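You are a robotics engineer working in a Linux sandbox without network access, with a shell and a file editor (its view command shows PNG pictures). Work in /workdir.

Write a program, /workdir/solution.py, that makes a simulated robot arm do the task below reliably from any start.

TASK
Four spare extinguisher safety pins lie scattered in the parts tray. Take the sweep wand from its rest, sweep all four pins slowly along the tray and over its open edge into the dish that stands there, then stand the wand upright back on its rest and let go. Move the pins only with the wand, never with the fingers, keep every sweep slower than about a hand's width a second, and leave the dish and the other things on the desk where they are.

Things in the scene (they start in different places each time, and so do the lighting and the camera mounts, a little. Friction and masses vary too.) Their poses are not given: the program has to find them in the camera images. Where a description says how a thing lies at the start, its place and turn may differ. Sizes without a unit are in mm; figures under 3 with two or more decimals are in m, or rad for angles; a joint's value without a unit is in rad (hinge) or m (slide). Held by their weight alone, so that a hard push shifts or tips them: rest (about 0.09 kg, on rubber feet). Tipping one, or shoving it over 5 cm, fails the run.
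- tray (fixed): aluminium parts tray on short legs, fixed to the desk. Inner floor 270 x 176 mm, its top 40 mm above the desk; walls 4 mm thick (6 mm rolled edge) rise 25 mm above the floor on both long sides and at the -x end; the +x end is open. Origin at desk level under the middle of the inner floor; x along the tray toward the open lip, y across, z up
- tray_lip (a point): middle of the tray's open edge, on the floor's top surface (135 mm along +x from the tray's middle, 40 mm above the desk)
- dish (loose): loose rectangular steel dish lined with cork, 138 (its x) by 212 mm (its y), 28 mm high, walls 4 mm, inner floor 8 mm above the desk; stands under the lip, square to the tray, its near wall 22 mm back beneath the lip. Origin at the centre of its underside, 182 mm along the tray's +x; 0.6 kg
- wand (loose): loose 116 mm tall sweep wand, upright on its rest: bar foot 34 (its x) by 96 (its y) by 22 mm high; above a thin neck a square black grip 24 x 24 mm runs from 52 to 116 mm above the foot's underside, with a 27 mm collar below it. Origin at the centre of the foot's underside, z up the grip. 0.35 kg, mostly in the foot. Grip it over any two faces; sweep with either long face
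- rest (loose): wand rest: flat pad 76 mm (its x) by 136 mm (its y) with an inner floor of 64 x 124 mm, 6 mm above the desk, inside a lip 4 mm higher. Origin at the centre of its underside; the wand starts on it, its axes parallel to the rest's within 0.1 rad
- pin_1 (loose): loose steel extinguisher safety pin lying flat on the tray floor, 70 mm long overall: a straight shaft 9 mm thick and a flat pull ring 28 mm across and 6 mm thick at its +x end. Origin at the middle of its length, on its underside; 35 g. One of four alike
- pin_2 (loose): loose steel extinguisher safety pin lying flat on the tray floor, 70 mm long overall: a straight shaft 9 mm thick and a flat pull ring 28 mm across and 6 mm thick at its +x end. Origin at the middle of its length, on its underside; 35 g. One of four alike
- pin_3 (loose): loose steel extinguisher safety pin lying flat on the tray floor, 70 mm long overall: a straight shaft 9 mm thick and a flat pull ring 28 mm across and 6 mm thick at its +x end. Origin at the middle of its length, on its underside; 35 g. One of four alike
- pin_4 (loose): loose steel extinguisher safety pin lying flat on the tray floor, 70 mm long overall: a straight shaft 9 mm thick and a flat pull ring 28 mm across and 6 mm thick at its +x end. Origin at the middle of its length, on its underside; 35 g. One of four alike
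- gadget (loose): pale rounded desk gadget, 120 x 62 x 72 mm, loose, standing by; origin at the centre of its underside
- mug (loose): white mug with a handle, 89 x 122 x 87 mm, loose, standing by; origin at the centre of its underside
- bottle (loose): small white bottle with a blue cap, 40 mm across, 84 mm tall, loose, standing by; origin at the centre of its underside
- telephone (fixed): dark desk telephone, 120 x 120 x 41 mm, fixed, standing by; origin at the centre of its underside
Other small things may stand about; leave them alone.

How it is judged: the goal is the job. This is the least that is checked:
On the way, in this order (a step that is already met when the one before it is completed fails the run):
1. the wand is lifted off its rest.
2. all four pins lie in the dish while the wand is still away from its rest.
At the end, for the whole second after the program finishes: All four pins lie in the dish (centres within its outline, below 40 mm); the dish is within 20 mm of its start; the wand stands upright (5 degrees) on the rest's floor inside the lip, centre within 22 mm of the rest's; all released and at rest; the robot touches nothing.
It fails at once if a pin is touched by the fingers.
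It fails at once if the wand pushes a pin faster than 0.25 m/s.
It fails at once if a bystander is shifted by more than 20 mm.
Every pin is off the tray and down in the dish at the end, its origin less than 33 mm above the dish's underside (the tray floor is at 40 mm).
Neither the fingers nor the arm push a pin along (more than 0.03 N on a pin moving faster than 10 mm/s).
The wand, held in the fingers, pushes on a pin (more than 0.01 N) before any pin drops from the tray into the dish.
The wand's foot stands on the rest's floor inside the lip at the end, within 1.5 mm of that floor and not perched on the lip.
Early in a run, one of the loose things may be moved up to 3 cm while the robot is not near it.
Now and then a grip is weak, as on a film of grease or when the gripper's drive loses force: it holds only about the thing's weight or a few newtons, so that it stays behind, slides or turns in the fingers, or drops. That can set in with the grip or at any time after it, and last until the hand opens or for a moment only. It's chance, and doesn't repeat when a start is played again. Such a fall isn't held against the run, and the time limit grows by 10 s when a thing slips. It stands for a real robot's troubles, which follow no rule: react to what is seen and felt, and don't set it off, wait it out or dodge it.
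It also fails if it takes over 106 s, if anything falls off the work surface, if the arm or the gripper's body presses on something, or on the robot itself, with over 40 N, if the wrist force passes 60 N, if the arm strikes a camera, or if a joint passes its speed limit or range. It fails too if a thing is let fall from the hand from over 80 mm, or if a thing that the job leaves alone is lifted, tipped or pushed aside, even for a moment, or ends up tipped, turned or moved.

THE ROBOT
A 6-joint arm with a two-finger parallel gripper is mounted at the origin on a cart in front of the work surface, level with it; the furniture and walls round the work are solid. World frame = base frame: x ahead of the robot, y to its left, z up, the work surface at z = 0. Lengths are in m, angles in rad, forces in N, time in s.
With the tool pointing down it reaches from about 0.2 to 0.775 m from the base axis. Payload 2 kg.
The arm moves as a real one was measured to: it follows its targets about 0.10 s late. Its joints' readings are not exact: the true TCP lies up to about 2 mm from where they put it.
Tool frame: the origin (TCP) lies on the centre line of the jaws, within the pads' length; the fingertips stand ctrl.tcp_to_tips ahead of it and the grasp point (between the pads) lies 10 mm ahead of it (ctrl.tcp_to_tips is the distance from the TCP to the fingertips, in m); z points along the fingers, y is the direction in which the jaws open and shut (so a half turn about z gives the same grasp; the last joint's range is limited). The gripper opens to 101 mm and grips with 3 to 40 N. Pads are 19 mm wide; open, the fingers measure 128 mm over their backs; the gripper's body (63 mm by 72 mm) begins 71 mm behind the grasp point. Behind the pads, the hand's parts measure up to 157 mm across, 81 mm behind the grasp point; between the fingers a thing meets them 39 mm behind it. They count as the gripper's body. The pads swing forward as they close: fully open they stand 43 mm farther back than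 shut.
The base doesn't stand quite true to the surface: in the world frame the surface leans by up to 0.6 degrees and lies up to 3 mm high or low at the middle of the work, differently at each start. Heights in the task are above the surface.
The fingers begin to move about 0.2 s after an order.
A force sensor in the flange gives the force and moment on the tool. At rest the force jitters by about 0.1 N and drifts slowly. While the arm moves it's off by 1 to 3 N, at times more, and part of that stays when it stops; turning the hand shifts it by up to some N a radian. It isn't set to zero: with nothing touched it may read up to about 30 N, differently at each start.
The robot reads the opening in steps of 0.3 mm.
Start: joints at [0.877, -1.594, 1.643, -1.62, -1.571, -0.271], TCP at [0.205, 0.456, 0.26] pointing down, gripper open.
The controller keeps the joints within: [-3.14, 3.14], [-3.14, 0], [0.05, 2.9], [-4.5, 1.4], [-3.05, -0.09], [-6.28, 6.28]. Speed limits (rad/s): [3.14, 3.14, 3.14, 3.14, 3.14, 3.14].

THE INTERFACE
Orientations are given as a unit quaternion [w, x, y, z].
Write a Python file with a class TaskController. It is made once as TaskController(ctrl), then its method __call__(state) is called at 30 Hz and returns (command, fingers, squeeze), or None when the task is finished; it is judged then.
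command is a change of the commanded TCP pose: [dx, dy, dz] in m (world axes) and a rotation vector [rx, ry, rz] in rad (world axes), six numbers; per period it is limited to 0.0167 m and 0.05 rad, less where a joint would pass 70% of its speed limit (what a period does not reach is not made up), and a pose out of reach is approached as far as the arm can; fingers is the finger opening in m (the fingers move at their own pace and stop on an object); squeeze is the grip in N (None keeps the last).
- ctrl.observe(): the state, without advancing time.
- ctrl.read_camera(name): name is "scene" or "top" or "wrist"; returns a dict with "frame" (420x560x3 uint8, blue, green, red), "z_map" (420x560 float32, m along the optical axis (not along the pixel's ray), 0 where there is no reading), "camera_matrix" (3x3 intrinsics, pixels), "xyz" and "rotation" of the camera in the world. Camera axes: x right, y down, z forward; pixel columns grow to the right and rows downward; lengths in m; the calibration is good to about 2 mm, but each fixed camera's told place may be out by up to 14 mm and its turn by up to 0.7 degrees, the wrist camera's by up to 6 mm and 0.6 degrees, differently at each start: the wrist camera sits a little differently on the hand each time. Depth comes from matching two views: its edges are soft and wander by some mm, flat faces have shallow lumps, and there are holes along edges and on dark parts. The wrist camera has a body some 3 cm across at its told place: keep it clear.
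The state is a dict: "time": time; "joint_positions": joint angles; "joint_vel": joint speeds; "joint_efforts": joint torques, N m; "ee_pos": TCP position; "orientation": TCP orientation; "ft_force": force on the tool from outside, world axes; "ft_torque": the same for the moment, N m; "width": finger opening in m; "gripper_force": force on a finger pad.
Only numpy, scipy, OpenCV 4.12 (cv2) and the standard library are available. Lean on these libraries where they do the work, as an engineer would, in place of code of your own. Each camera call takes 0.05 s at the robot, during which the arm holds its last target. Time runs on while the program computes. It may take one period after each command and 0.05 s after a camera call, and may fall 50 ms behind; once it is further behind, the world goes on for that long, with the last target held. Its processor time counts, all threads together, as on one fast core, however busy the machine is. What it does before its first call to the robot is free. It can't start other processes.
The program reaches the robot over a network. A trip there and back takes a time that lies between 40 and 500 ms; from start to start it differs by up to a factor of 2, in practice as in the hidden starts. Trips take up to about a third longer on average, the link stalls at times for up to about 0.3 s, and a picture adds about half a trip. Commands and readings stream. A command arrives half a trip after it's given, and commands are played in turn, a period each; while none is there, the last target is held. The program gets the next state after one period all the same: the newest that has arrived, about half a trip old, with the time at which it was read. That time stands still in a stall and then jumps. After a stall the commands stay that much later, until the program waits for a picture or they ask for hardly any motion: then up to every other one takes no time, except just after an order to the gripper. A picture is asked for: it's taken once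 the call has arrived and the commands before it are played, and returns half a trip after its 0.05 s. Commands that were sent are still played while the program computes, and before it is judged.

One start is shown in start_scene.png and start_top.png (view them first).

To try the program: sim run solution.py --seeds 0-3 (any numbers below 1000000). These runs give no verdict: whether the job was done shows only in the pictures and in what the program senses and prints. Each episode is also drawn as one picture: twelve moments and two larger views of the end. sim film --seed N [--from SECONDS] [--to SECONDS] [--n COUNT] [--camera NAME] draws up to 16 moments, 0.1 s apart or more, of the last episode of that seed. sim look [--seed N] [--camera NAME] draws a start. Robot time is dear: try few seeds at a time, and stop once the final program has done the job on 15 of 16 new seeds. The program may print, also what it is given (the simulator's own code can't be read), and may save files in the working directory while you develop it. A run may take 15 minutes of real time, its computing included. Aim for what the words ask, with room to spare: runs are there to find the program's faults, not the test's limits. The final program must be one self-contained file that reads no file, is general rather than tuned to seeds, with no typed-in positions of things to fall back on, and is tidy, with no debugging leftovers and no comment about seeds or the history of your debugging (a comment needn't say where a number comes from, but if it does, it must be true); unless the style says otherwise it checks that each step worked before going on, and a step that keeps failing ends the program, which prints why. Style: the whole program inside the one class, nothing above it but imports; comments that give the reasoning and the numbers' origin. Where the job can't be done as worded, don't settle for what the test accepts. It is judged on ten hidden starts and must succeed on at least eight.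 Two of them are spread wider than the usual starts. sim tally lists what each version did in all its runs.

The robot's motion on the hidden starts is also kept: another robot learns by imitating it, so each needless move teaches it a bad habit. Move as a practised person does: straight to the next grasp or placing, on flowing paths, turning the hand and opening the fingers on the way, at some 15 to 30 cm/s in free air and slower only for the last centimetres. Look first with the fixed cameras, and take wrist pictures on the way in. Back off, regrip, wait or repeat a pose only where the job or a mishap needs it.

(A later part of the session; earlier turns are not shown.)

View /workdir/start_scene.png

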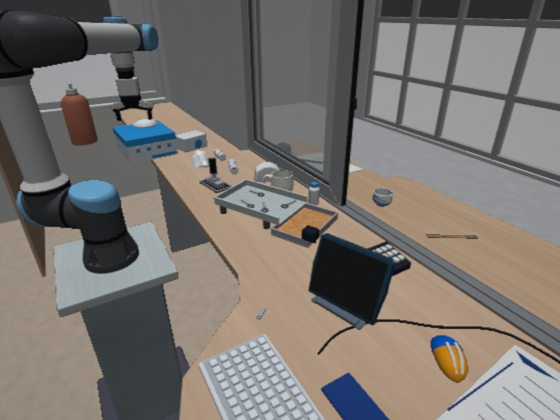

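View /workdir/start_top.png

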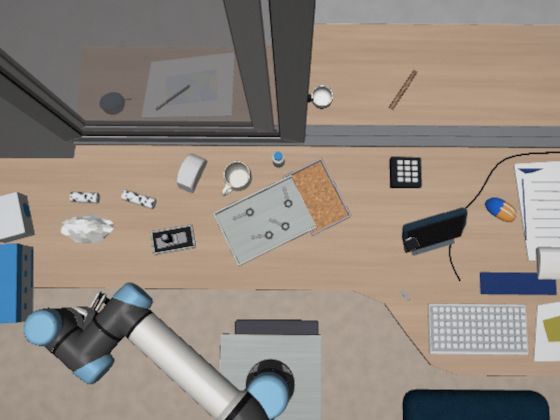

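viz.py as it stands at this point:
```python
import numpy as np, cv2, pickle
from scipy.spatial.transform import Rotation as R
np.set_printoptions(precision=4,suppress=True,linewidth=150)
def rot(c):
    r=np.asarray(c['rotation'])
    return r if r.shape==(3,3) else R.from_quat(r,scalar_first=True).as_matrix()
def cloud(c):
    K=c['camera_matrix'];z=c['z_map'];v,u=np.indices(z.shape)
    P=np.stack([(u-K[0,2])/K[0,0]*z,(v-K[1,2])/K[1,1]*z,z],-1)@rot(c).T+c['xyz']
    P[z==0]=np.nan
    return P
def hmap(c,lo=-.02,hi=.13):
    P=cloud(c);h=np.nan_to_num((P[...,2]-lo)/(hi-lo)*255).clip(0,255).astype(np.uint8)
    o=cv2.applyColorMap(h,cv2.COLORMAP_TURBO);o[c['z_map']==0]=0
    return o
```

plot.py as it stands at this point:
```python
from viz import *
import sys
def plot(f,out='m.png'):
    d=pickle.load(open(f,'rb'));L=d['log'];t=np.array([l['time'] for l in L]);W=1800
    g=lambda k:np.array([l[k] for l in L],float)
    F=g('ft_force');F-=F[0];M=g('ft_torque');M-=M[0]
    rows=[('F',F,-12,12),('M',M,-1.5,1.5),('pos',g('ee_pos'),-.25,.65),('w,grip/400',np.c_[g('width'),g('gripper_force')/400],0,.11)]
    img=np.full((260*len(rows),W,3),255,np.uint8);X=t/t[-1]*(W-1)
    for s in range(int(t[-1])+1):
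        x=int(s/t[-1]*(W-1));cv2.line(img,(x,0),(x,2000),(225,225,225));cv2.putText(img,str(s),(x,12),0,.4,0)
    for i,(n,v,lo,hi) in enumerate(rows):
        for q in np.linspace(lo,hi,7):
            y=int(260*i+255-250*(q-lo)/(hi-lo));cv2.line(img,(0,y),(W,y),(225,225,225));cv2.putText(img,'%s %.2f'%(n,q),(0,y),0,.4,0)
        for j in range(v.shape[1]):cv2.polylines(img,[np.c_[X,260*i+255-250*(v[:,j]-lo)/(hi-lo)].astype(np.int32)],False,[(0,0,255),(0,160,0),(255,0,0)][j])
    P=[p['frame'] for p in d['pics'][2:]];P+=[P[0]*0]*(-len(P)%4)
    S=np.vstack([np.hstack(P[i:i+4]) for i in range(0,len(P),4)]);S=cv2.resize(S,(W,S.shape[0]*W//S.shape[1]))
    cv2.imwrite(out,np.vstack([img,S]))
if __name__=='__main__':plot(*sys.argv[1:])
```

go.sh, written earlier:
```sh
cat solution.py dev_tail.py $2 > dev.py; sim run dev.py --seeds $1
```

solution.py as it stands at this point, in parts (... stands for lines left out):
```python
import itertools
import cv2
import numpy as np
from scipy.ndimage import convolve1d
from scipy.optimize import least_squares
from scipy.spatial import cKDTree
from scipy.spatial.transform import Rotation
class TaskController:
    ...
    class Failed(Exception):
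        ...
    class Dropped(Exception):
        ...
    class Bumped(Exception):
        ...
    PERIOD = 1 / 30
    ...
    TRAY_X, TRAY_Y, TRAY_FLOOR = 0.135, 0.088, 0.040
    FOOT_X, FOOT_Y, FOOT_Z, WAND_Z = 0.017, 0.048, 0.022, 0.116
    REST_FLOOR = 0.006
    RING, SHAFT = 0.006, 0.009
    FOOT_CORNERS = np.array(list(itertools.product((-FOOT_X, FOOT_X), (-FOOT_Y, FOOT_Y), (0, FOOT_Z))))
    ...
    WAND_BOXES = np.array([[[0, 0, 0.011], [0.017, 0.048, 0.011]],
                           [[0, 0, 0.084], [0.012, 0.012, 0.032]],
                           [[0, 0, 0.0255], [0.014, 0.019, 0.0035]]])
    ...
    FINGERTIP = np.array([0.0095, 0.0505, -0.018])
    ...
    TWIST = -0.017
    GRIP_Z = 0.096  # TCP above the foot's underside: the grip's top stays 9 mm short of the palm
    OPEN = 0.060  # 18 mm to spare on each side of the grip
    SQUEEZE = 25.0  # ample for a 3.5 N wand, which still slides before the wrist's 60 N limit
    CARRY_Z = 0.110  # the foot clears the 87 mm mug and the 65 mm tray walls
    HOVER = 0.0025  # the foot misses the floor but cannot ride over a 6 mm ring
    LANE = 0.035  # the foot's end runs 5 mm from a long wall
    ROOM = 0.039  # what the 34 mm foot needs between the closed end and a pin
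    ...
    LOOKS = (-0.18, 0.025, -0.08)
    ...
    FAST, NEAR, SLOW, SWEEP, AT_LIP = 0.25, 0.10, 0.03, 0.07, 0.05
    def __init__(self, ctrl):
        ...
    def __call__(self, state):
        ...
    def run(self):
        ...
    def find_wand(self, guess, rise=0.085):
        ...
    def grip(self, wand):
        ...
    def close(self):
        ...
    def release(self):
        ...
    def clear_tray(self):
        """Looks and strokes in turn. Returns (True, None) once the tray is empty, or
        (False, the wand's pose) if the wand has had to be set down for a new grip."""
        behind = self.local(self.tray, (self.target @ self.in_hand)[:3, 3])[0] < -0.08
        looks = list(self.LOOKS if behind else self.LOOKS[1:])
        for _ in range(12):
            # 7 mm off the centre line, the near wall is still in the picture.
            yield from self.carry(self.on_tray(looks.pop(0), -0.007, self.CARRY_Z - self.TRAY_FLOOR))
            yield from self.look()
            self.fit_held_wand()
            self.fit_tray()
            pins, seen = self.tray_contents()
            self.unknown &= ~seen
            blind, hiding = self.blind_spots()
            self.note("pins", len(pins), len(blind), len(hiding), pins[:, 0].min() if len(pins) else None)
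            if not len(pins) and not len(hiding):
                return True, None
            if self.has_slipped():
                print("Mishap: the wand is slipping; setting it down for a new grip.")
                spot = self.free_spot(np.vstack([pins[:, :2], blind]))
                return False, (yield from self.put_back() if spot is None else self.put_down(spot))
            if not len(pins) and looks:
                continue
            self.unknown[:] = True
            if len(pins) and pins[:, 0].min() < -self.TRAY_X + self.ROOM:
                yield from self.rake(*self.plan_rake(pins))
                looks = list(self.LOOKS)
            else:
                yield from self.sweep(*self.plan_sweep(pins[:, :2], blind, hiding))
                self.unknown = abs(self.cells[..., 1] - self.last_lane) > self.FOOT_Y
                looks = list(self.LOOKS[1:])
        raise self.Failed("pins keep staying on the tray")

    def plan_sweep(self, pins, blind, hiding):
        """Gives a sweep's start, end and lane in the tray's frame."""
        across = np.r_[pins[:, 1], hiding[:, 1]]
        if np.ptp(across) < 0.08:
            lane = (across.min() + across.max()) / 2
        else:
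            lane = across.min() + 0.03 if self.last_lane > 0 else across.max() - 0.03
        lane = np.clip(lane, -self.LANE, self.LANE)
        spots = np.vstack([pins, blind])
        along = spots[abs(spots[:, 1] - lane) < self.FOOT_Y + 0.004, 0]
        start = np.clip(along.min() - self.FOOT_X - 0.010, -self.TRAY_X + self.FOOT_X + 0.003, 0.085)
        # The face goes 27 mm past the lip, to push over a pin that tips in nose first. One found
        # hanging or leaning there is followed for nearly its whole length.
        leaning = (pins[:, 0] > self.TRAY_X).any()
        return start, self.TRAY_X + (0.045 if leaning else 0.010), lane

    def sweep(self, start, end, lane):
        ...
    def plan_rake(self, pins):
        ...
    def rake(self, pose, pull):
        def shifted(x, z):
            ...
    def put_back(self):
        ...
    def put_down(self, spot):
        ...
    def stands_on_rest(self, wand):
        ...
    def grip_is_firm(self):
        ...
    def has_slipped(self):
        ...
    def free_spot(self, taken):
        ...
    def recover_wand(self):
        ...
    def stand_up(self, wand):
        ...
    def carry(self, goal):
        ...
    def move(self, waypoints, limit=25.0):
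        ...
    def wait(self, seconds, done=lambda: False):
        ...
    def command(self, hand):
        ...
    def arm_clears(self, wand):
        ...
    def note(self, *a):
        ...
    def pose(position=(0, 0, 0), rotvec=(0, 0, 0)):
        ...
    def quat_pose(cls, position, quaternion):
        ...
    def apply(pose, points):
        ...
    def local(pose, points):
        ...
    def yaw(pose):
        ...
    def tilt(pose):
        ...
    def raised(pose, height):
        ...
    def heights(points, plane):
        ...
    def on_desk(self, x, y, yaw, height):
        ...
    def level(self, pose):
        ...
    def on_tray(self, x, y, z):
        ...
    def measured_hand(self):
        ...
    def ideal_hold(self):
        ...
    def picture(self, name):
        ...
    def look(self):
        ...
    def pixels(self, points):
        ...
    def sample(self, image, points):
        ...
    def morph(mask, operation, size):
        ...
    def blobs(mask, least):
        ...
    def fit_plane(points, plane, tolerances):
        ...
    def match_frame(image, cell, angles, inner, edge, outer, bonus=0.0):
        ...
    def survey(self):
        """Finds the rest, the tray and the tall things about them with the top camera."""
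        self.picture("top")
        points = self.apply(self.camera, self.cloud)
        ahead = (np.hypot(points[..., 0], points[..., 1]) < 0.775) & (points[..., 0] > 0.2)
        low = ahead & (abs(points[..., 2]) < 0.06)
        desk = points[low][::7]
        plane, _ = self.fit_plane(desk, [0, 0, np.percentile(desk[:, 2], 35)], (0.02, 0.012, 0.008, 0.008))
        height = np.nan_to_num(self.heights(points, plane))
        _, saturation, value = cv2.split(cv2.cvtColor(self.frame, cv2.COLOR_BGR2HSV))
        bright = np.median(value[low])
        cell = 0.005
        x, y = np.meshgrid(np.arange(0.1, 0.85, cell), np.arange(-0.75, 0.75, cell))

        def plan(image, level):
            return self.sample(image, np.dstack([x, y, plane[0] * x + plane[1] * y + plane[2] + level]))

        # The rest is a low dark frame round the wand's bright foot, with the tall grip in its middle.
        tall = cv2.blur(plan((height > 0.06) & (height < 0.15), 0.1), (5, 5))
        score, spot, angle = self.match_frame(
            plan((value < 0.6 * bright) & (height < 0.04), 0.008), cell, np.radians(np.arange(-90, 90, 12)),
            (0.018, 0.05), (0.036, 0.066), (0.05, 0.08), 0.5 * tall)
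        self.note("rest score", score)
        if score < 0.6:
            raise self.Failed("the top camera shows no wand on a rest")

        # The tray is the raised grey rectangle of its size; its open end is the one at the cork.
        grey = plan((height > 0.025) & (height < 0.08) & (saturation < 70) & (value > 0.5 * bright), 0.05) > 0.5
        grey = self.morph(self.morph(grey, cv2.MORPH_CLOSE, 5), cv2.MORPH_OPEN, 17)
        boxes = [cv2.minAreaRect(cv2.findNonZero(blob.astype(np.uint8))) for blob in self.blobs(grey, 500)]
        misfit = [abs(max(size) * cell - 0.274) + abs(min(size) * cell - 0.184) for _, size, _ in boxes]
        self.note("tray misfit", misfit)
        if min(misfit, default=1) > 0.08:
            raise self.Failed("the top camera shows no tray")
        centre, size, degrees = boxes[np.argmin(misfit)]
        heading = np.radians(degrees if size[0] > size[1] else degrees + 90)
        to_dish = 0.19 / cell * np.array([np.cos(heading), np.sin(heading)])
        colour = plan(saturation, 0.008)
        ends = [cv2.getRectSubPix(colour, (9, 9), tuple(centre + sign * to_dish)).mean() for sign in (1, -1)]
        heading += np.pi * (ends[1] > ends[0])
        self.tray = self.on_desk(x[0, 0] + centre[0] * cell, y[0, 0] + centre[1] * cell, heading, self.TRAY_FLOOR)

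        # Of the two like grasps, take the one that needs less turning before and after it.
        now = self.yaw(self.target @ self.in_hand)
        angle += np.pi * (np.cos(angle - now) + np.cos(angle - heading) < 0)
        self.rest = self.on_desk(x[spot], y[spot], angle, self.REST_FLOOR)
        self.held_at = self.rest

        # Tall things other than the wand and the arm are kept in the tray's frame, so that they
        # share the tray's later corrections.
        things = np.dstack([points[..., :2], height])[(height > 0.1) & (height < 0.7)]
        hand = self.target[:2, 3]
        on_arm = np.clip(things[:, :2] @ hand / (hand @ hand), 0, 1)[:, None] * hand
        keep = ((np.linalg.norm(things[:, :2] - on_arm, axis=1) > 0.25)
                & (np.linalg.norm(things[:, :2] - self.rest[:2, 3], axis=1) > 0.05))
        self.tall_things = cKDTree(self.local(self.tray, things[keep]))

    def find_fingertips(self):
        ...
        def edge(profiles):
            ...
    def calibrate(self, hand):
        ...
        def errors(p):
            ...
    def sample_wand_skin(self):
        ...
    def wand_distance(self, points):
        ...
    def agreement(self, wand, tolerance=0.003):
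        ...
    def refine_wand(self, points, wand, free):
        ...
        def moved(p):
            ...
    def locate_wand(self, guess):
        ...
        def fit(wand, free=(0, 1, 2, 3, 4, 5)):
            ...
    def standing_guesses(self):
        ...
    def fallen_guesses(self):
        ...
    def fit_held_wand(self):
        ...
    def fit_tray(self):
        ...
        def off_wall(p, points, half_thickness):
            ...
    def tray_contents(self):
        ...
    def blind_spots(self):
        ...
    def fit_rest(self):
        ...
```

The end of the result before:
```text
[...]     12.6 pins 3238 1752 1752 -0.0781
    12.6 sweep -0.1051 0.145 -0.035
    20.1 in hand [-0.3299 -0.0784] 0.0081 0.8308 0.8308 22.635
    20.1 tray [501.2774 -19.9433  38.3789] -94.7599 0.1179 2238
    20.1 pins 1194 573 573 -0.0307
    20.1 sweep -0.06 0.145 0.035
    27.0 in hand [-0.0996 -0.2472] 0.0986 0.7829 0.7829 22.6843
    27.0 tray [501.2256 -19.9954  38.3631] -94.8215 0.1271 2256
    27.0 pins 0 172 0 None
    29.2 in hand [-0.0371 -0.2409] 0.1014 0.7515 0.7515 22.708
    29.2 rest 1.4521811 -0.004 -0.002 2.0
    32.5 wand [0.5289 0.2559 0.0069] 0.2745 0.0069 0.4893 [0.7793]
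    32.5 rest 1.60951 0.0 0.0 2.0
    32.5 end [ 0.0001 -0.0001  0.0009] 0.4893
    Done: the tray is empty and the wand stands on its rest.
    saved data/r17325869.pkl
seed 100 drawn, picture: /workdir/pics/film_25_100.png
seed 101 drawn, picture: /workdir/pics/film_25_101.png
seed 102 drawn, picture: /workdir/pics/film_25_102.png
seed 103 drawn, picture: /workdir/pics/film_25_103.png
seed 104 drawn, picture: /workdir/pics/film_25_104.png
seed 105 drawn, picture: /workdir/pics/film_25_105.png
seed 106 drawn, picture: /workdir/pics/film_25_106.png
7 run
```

```bash
cd /workdir; cat > ends.py <<'E'
from viz import *
import sys
I=[]
for f in sys.argv[1:]:
    p=pickle.load(open(f,'rb'))['pics'];I.append(np.vstack([cv2.resize(p[i]['frame'][:320,:330],None,fx=1.4,fy=1.4) for i in(-4,-3)]))
I+=[I[0]*0]*(-len(I)%4)
cv2.imwrite('m.png',np.vstack([np.hstack(I[i:i+4]) for i in range(0,len(I),4)]))
E
python3 ends.py data/r17{159089,256508,250829,260870,250942,324042,313877,325869}.pkl; python3 plot.py data/r17260870.pkl m2.png
```

View /workdir/m.png

View /workdir/m2.png

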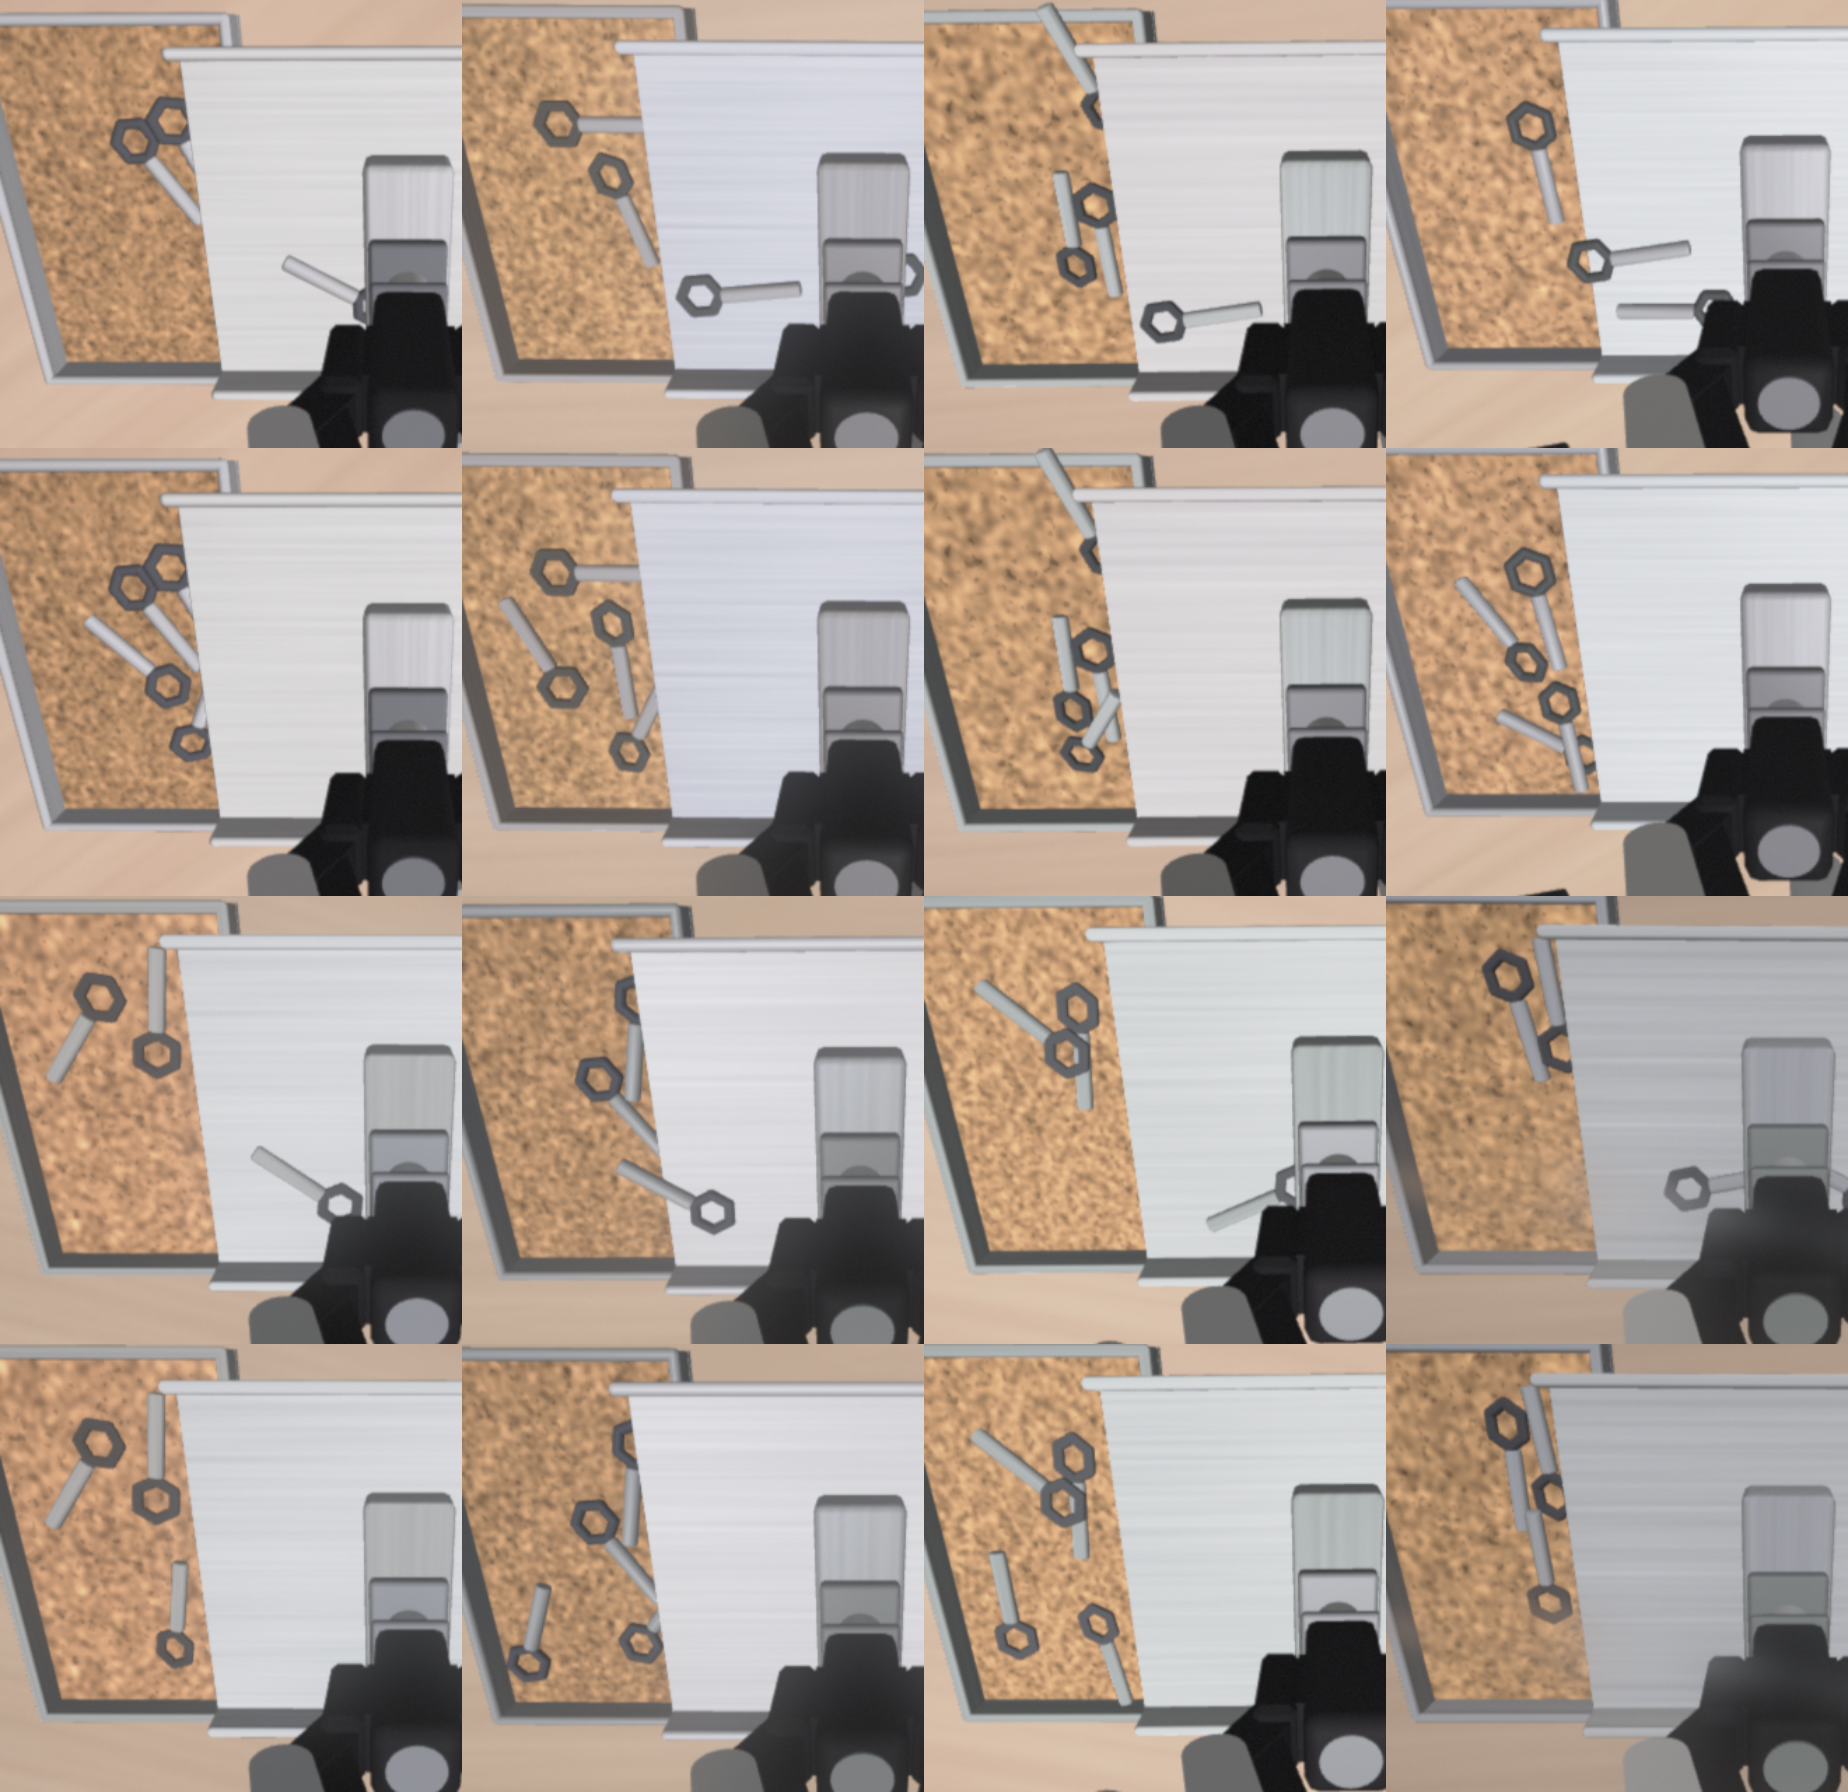

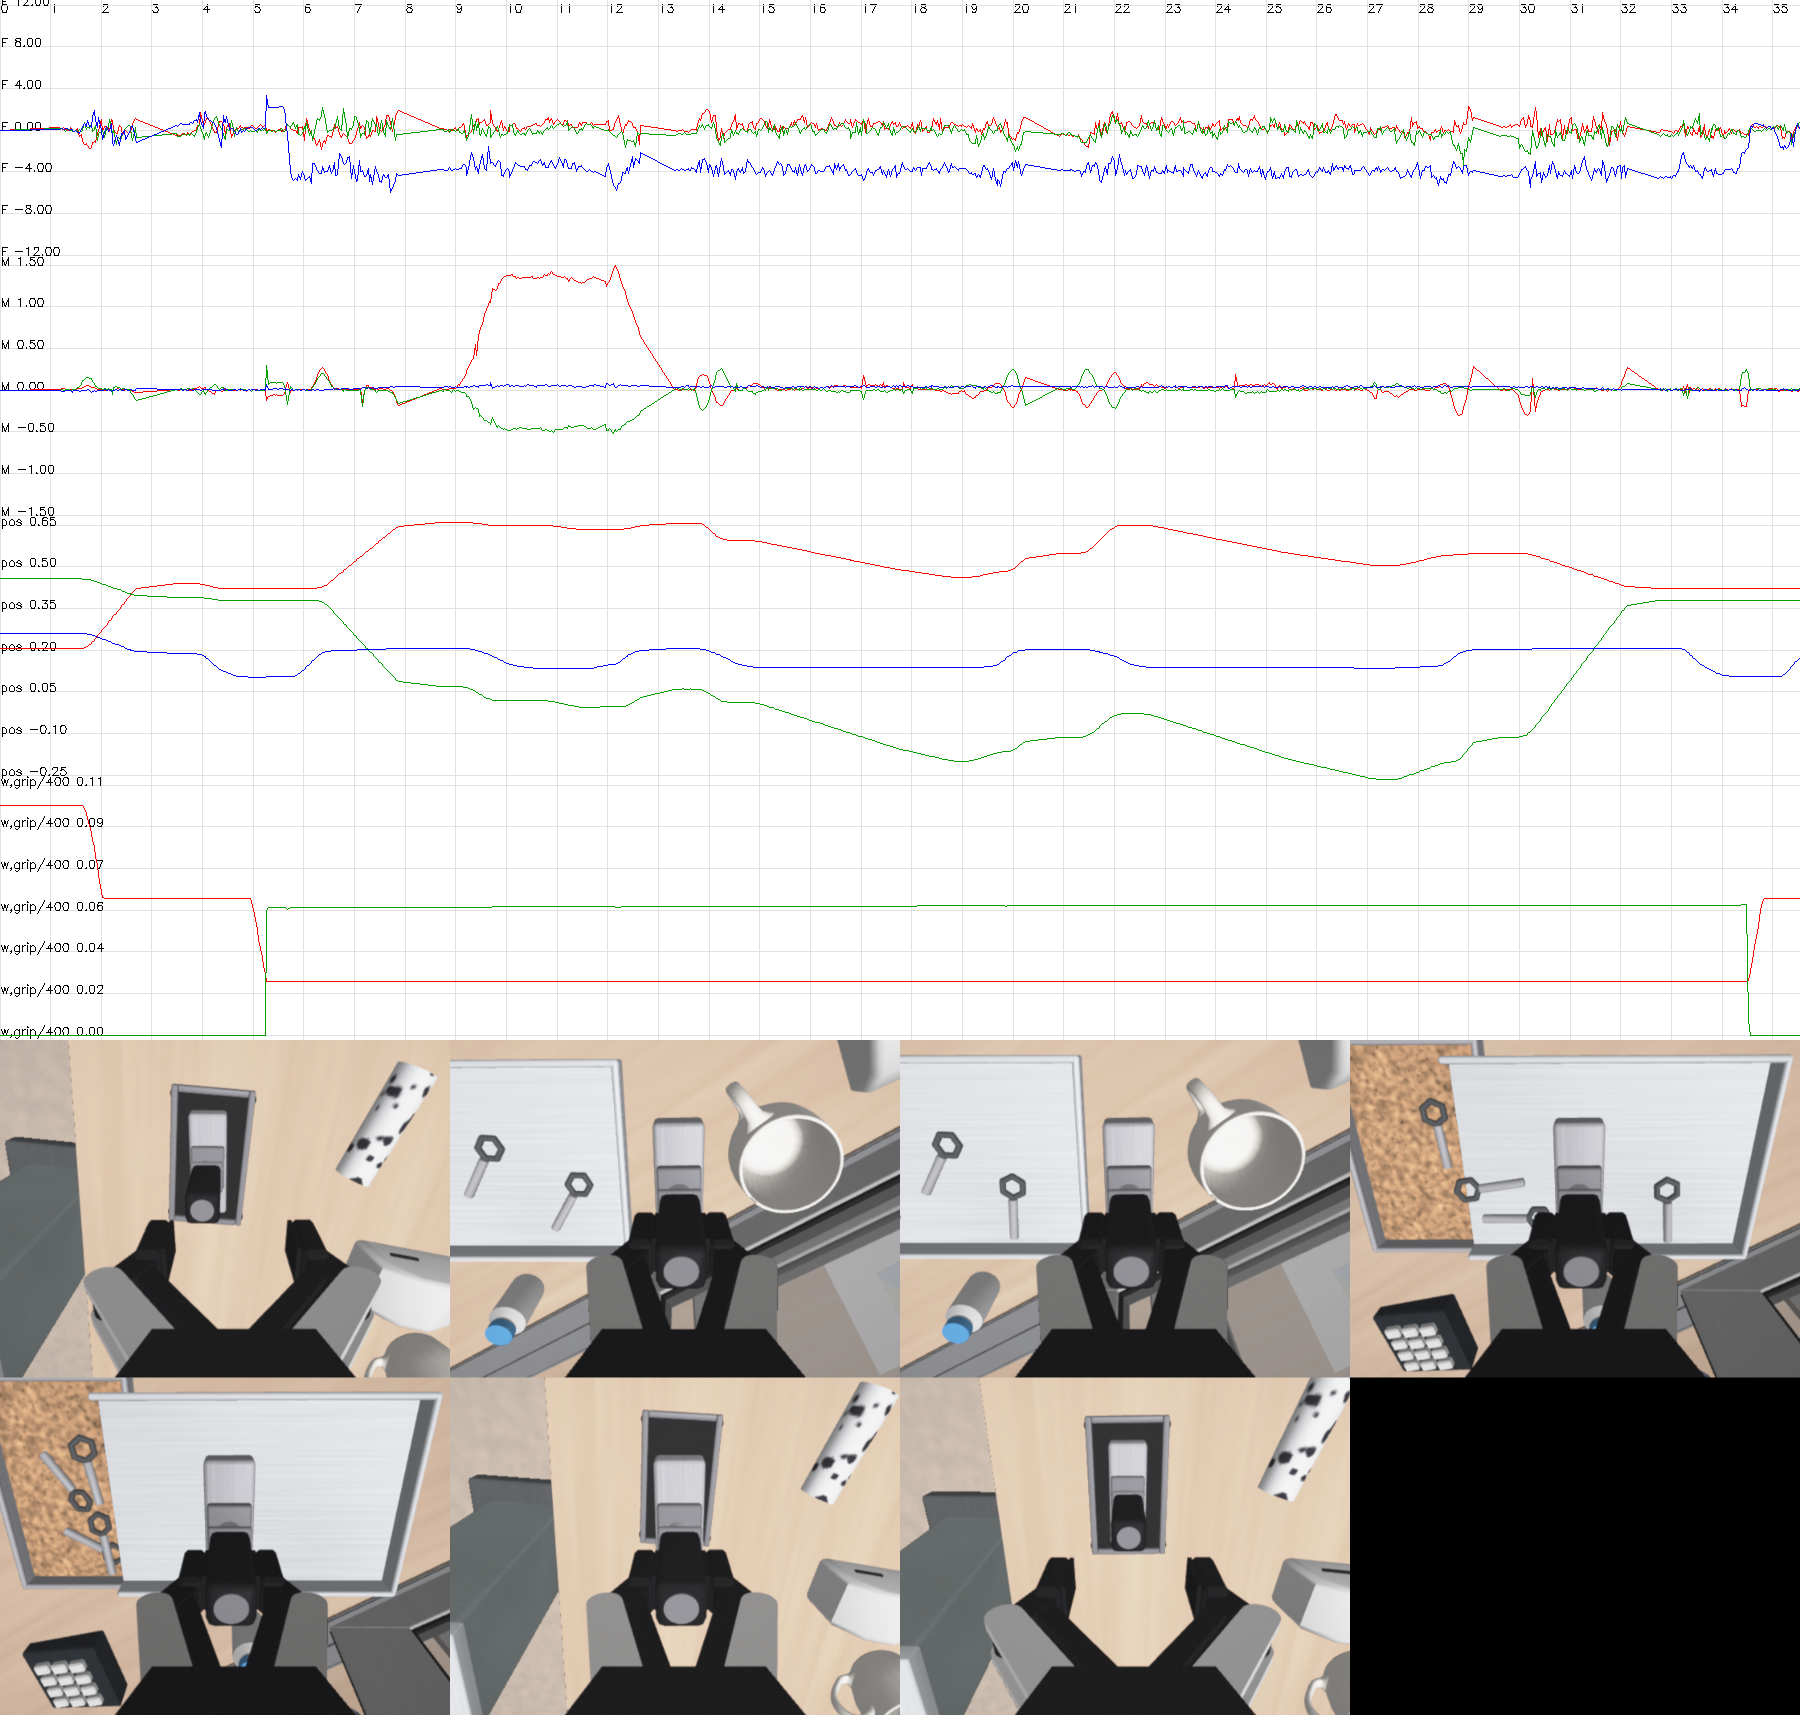

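```bash
cd /workdir; python3 - <<'E'
s=open('solution.py').read()
s=s.replace('''        # The face goes 27 mm past the lip, to push over a pin that tips in nose first. One found
        # hanging or leaning there is followed for nearly its whole length.
        leaning = (pins[:, 0] > self.TRAY_X).any()
''','''        # The face goes 27 mm past the lip, to push over a pin that tips in nose first. One found
        # leaning there, with next to nothing left on the floor, is followed for nearly its length.
        leaning = any(pins[pins[:, 3] == n, 0].min() > self.TRAY_X - 0.02 for n in np.unique(pins[:, 3]))
''').replace("self.plan_sweep(pins[:, :2], blind, hiding)","self.plan_sweep(pins, blind, hiding)").replace("spots = np.vstack([pins, blind])","spots = np.vstack([pins[:, :2], blind])")
open('solution.py','w').write(s)
E
cat > t_drop.py <<'E'
_B2=TaskController
class TaskController(_B2):
    def __init__(s,ctrl):
        for k,sc in enumerate(eval(open('scen.txt').read())):
            try:_os.close(_os.open(f'lock{k}',_os.O_CREAT|_os.O_EXCL));break
            except FileExistsError:pass
        s.sc=sc;s.n=None;print('scenario',sc);super().__init__(ctrl)
    def note(s,*a):
        if a[0] not in('tray','rest score','tray misfit'):super().note(*a)
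    def __call__(s,st):
        r=super().__call__(st)
        if r is None:return r
        if s.n is None and s.holding:s.n=0
        if s.n is not None:
            s.n+=1
            if s.sc[0]<=s.n<s.sc[0]+s.sc[1] and s.holding:
                if s.n==s.sc[0]:print('inject',st['time'])
                return (r[0],s.sc[2],s.sc[3])
        return r
E
rm -f lock*; echo "[(1,35,.028,25),(35,12,.028,25),(50,12,.028,25),(150,130,.0255,25)]" > scen.txt; sh go.sh 107-110 t_drop.py; sim film --seed 106 --from 33.5 --n 1 --camera top
```

View /workdir/pics/film_25_106.png

```text
seed 107: ran (57.18 s, 1.85 s of it while the program computed)
  peaks (forces smoothed over 0.04 s; joint_speed as a share of its limit): {'wrist_N': 4.21, 'joint_speed': 0.47}
  printed:
    scenario (1, 35, 0.028, 25)
    3.7 wand [0.5234 0.2853 0.0061] 2.9166 0.0063 0.2254 [0.7287]
    inject 5.625
    Mishap: the wand has slipped from the fingers; looking for it.
    9.5 wand [0.5226 0.2851 0.0062] 2.9309 0.0064 0.216 [0.6296]
    Mishap: the wand has slipped from the fingers; looking for it.
    13.8 wand [0.5219 0.2849 0.0062] 2.9364 0.0063 0.2138 [0.6605]
    18.8 in hand [-0.2648 -5.4903] 0.2359 0.7763 0.7763 28.5507
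    18.8 pins 3019 1819 1819 -0.1022
    Mishap: the wand is slipping; setting it down for a new grip.
    21.2 in hand [-0.5934 -5.5941] 0.3971 0.7368 0.7368 28.5527
    21.2 rest 1.4853489 0.0 -0.004 4.0
    24.6 wand [0.5236 0.2885 0.0061] 2.9843 0.0061 0.2185 [0.6439]
    24.6 rest 1.6777326 0.002 0.002 -2.0
    29.5 in hand [-0.3034 -0.5922] 0.1264 0.7749 0.7749 22.4498
    29.5 pins 3020 1696 1696 -0.1027
    29.5 rake 6.0357 0.0374 (26, 0, 0) [-0.1071  0.      0.0095]
    34.2 in hand [-0.1635 -0.4144] 0.0152 0.7663 0.7663 22.535
    34.2 pins 3063 1665 1665 -0.0783
    34.2 sweep -0.102 0.145 -0.035
    41.6 in hand [-0.1375 -0.4336] 0.0347 0.7347 0.7347 22.6786
    41.6 pins 2172 568 568 -0.0798
    41.6 sweep -0.1068 0.145 0.035
    49.4 in hand [-0.1098 -0.4928] 0.0488 0.7292 0.7292 22.7491
    49.4 pins 0 174 0 None
    52.1 in hand [-0.1676 -0.5507] 0.0491 0.8058 0.8058 22.75
    52.1 rest 1.501316 0.0 -0.002 2.0
    55.5 wand [0.5219 0.2891 0.006 ] 2.9778 0.0061 0.2489 [0.6444]
    55.5 rest 1.6786864 0.0 0.002 -2.0
    55.5 end [ 0.0004 -0.0015  0.0001] 0.2489
    Done: the tray is empty and the wand stands on its rest.
    saved data/r17521918.pkl
seed 108: ran (38.17 s, 1.62 s of it while the program computed)
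  peaks (forces smoothed over 0.04 s; joint_speed as a share of its limit): {'wrist_N': 3.97, 'joint_speed': 0.48}
  printed:
    scenario (50, 12, 0.028, 25)
    3.4 wand [0.4448 0.2548 0.0106] 0.0202 0.0062 0.5045 [0.6681]
    inject 6.8917
    7.7 in hand [ 69.5    -24.3775] 30.0 -2.0 -1.9592 0.0
    Mishap: the wrist camera shows no wand in the fingers; looking for it.
    8.9 wand [0.535  0.1506 0.0047] 1.1853 -0.0002 0.5272 [0.6316]
    12.5 in hand [-0.0023 -0.5943] 0.0865 0.7565 0.7565 22.6193
    12.5 pins 2873 1950 1950 -0.1002
    12.5 rake 2.9981 0.0374 (26, 0, 0) [-0.1071 -0.035   0.0095]
    17.1 in hand [ 0.2555 -0.5552] 0.0012 0.7796 0.7796 22.682
    17.1 pins 3088 1665 1665 -0.0803
    17.1 sweep -0.1073 0.145 -0.035
    24.3 in hand [ 0.5011 -0.2011] 0.231 0.7801 0.7801 22.7073
    24.3 pins 1426 545 545 -0.0416
    24.3 sweep -0.0686 0.145 0.035
    31.3 in hand [ 0.3348 -0.4557] 0.0622 0.7416 0.7416 22.7297
    31.3 pins 0 161 0 None
    33.4 in hand [-0.0474 -0.7298] 0.188 0.7354 0.7354 22.7353
    33.4 rest 1.4974593 -0.002 0.002 2.0
    36.5 wand [0.4467 0.2522 0.0107] 0.0601 0.0061 0.5314 [0.6735]
    36.5 rest 1.7004161 0.0 0.0 -2.0
    36.5 end [0.0002 0.0007 0.0001] 0.5314
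    Done: the tray is empty and the wand stands on its rest.
    saved data/r17458912.pkl
seed 109: ran (11.31 s, 1.53 s of it while the program computed)
  peaks (forces smoothed over 0.04 s; joint_speed as a share of its limit): {'wrist_N': 4.14, 'joint_speed': 0.41}
  printed:
    scenario (35, 12, 0.028, 25)
    3.3 wand [0.461  0.2647 0.0064] 0.1464 0.0067 0.4819 [0.7022]
    inject 6.4083
    Mishap: the wand has slipped from the fingers; looking for it.
    9.0 wand [0.4729 0.1796 0.0249] -1.4753 0.0243 95.3865 [0.1314 0.8796 0.8722 0.8722 0.8806 0.8796]
    9.0 stand up 95.3865 0.0547 True
    Stopped: the wand has fallen where the fingers cannot get at it.
    saved data/r17414292.pkl
seed 110: ran (47.32 s, 1.43 s of it while the program computed)
  peaks (forces smoothed over 0.04 s; joint_speed as a share of its limit): {'wrist_N': 5.89, 'joint_speed': 0.47}
  printed:
    scenario (150, 130, 0.0255, 25)
    3.5 wand [0.5246 0.2525 0.0074] 0.103 0.0064 0.5181 [0.5682]
    8.2 in hand [-0.3552  0.0818] 0.1103 0.7128 0.7128 22.6956
    8.2 pins 2775 1851 1851 -0.1173
    8.2 rake 2.8242 0.0385 (26, -8, 0) [-0.1071  0.0069  0.0161]
    inject 10.95
    12.8 in hand [43.5    20.6558] 30.0 -1.98 -1.9222 0.0
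    Mishap: the wrist camera shows no wand in the fingers; looking for it.
    14.1 wand [0.5789 0.2032 0.0096] 1.7947 0.0081 9.6873 [0.7238]
    18.0 in hand [ 1.2883 -5.908 ] 0.3302 0.7054 0.7054 26.273
    18.0 pins 2623 1741 1741 -0.0805
    Mishap: the wand is slipping; setting it down for a new grip.
    21.4 wand [0.5296 0.1346 0.0407] 1.5044 0.0399 0.5364 [0.6206]
    24.9 in hand [-0.1048 -0.2322] 0.0614 0.819 0.819 22.65
    24.9 pins 2708 1739 1739 -0.0802
    24.9 sweep -0.1072 0.145 -0.035
    32.4 in hand [ 0.0536 -0.0996] 0.0941 0.7394 0.7394 22.7646
    32.4 pins 2111 549 549 -0.0734
    32.4 sweep -0.1004 0.145 0.035
    39.9 in hand [ 0.1881 -0.1568] 0.1763 0.7328 0.7328 22.9392
    39.9 pins 0 171 0 None
    42.2 in hand [-0.0664 -0.1902] 0.0103 0.744 0.744 22.9323
    42.2 rest 1.4216806 0.004 -0.002 4.0
    45.6 wand [0.5195 0.2538 0.0073] 0.1962 0.0062 0.5443 [0.6349]
    45.6 rest 1.5864491 0.0 0.002 2.0
    45.6 end [ 0.0009 -0.0019  0.0002] 0.5443
    Done: the tray is empty and the wand stands on its rest.
    saved data/r17474215.pkl
seed 107 drawn, picture: /workdir/pics/film_29_107.png
seed 108 drawn, picture: /workdir/pics/film_29_108.png
seed 109 drawn, picture: /workdir/pics/film_29_109.png
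seed 110 drawn, picture: /workdir/pics/film_29_110.png
4 run
picture: /workdir/pics/part_0_106.png
```

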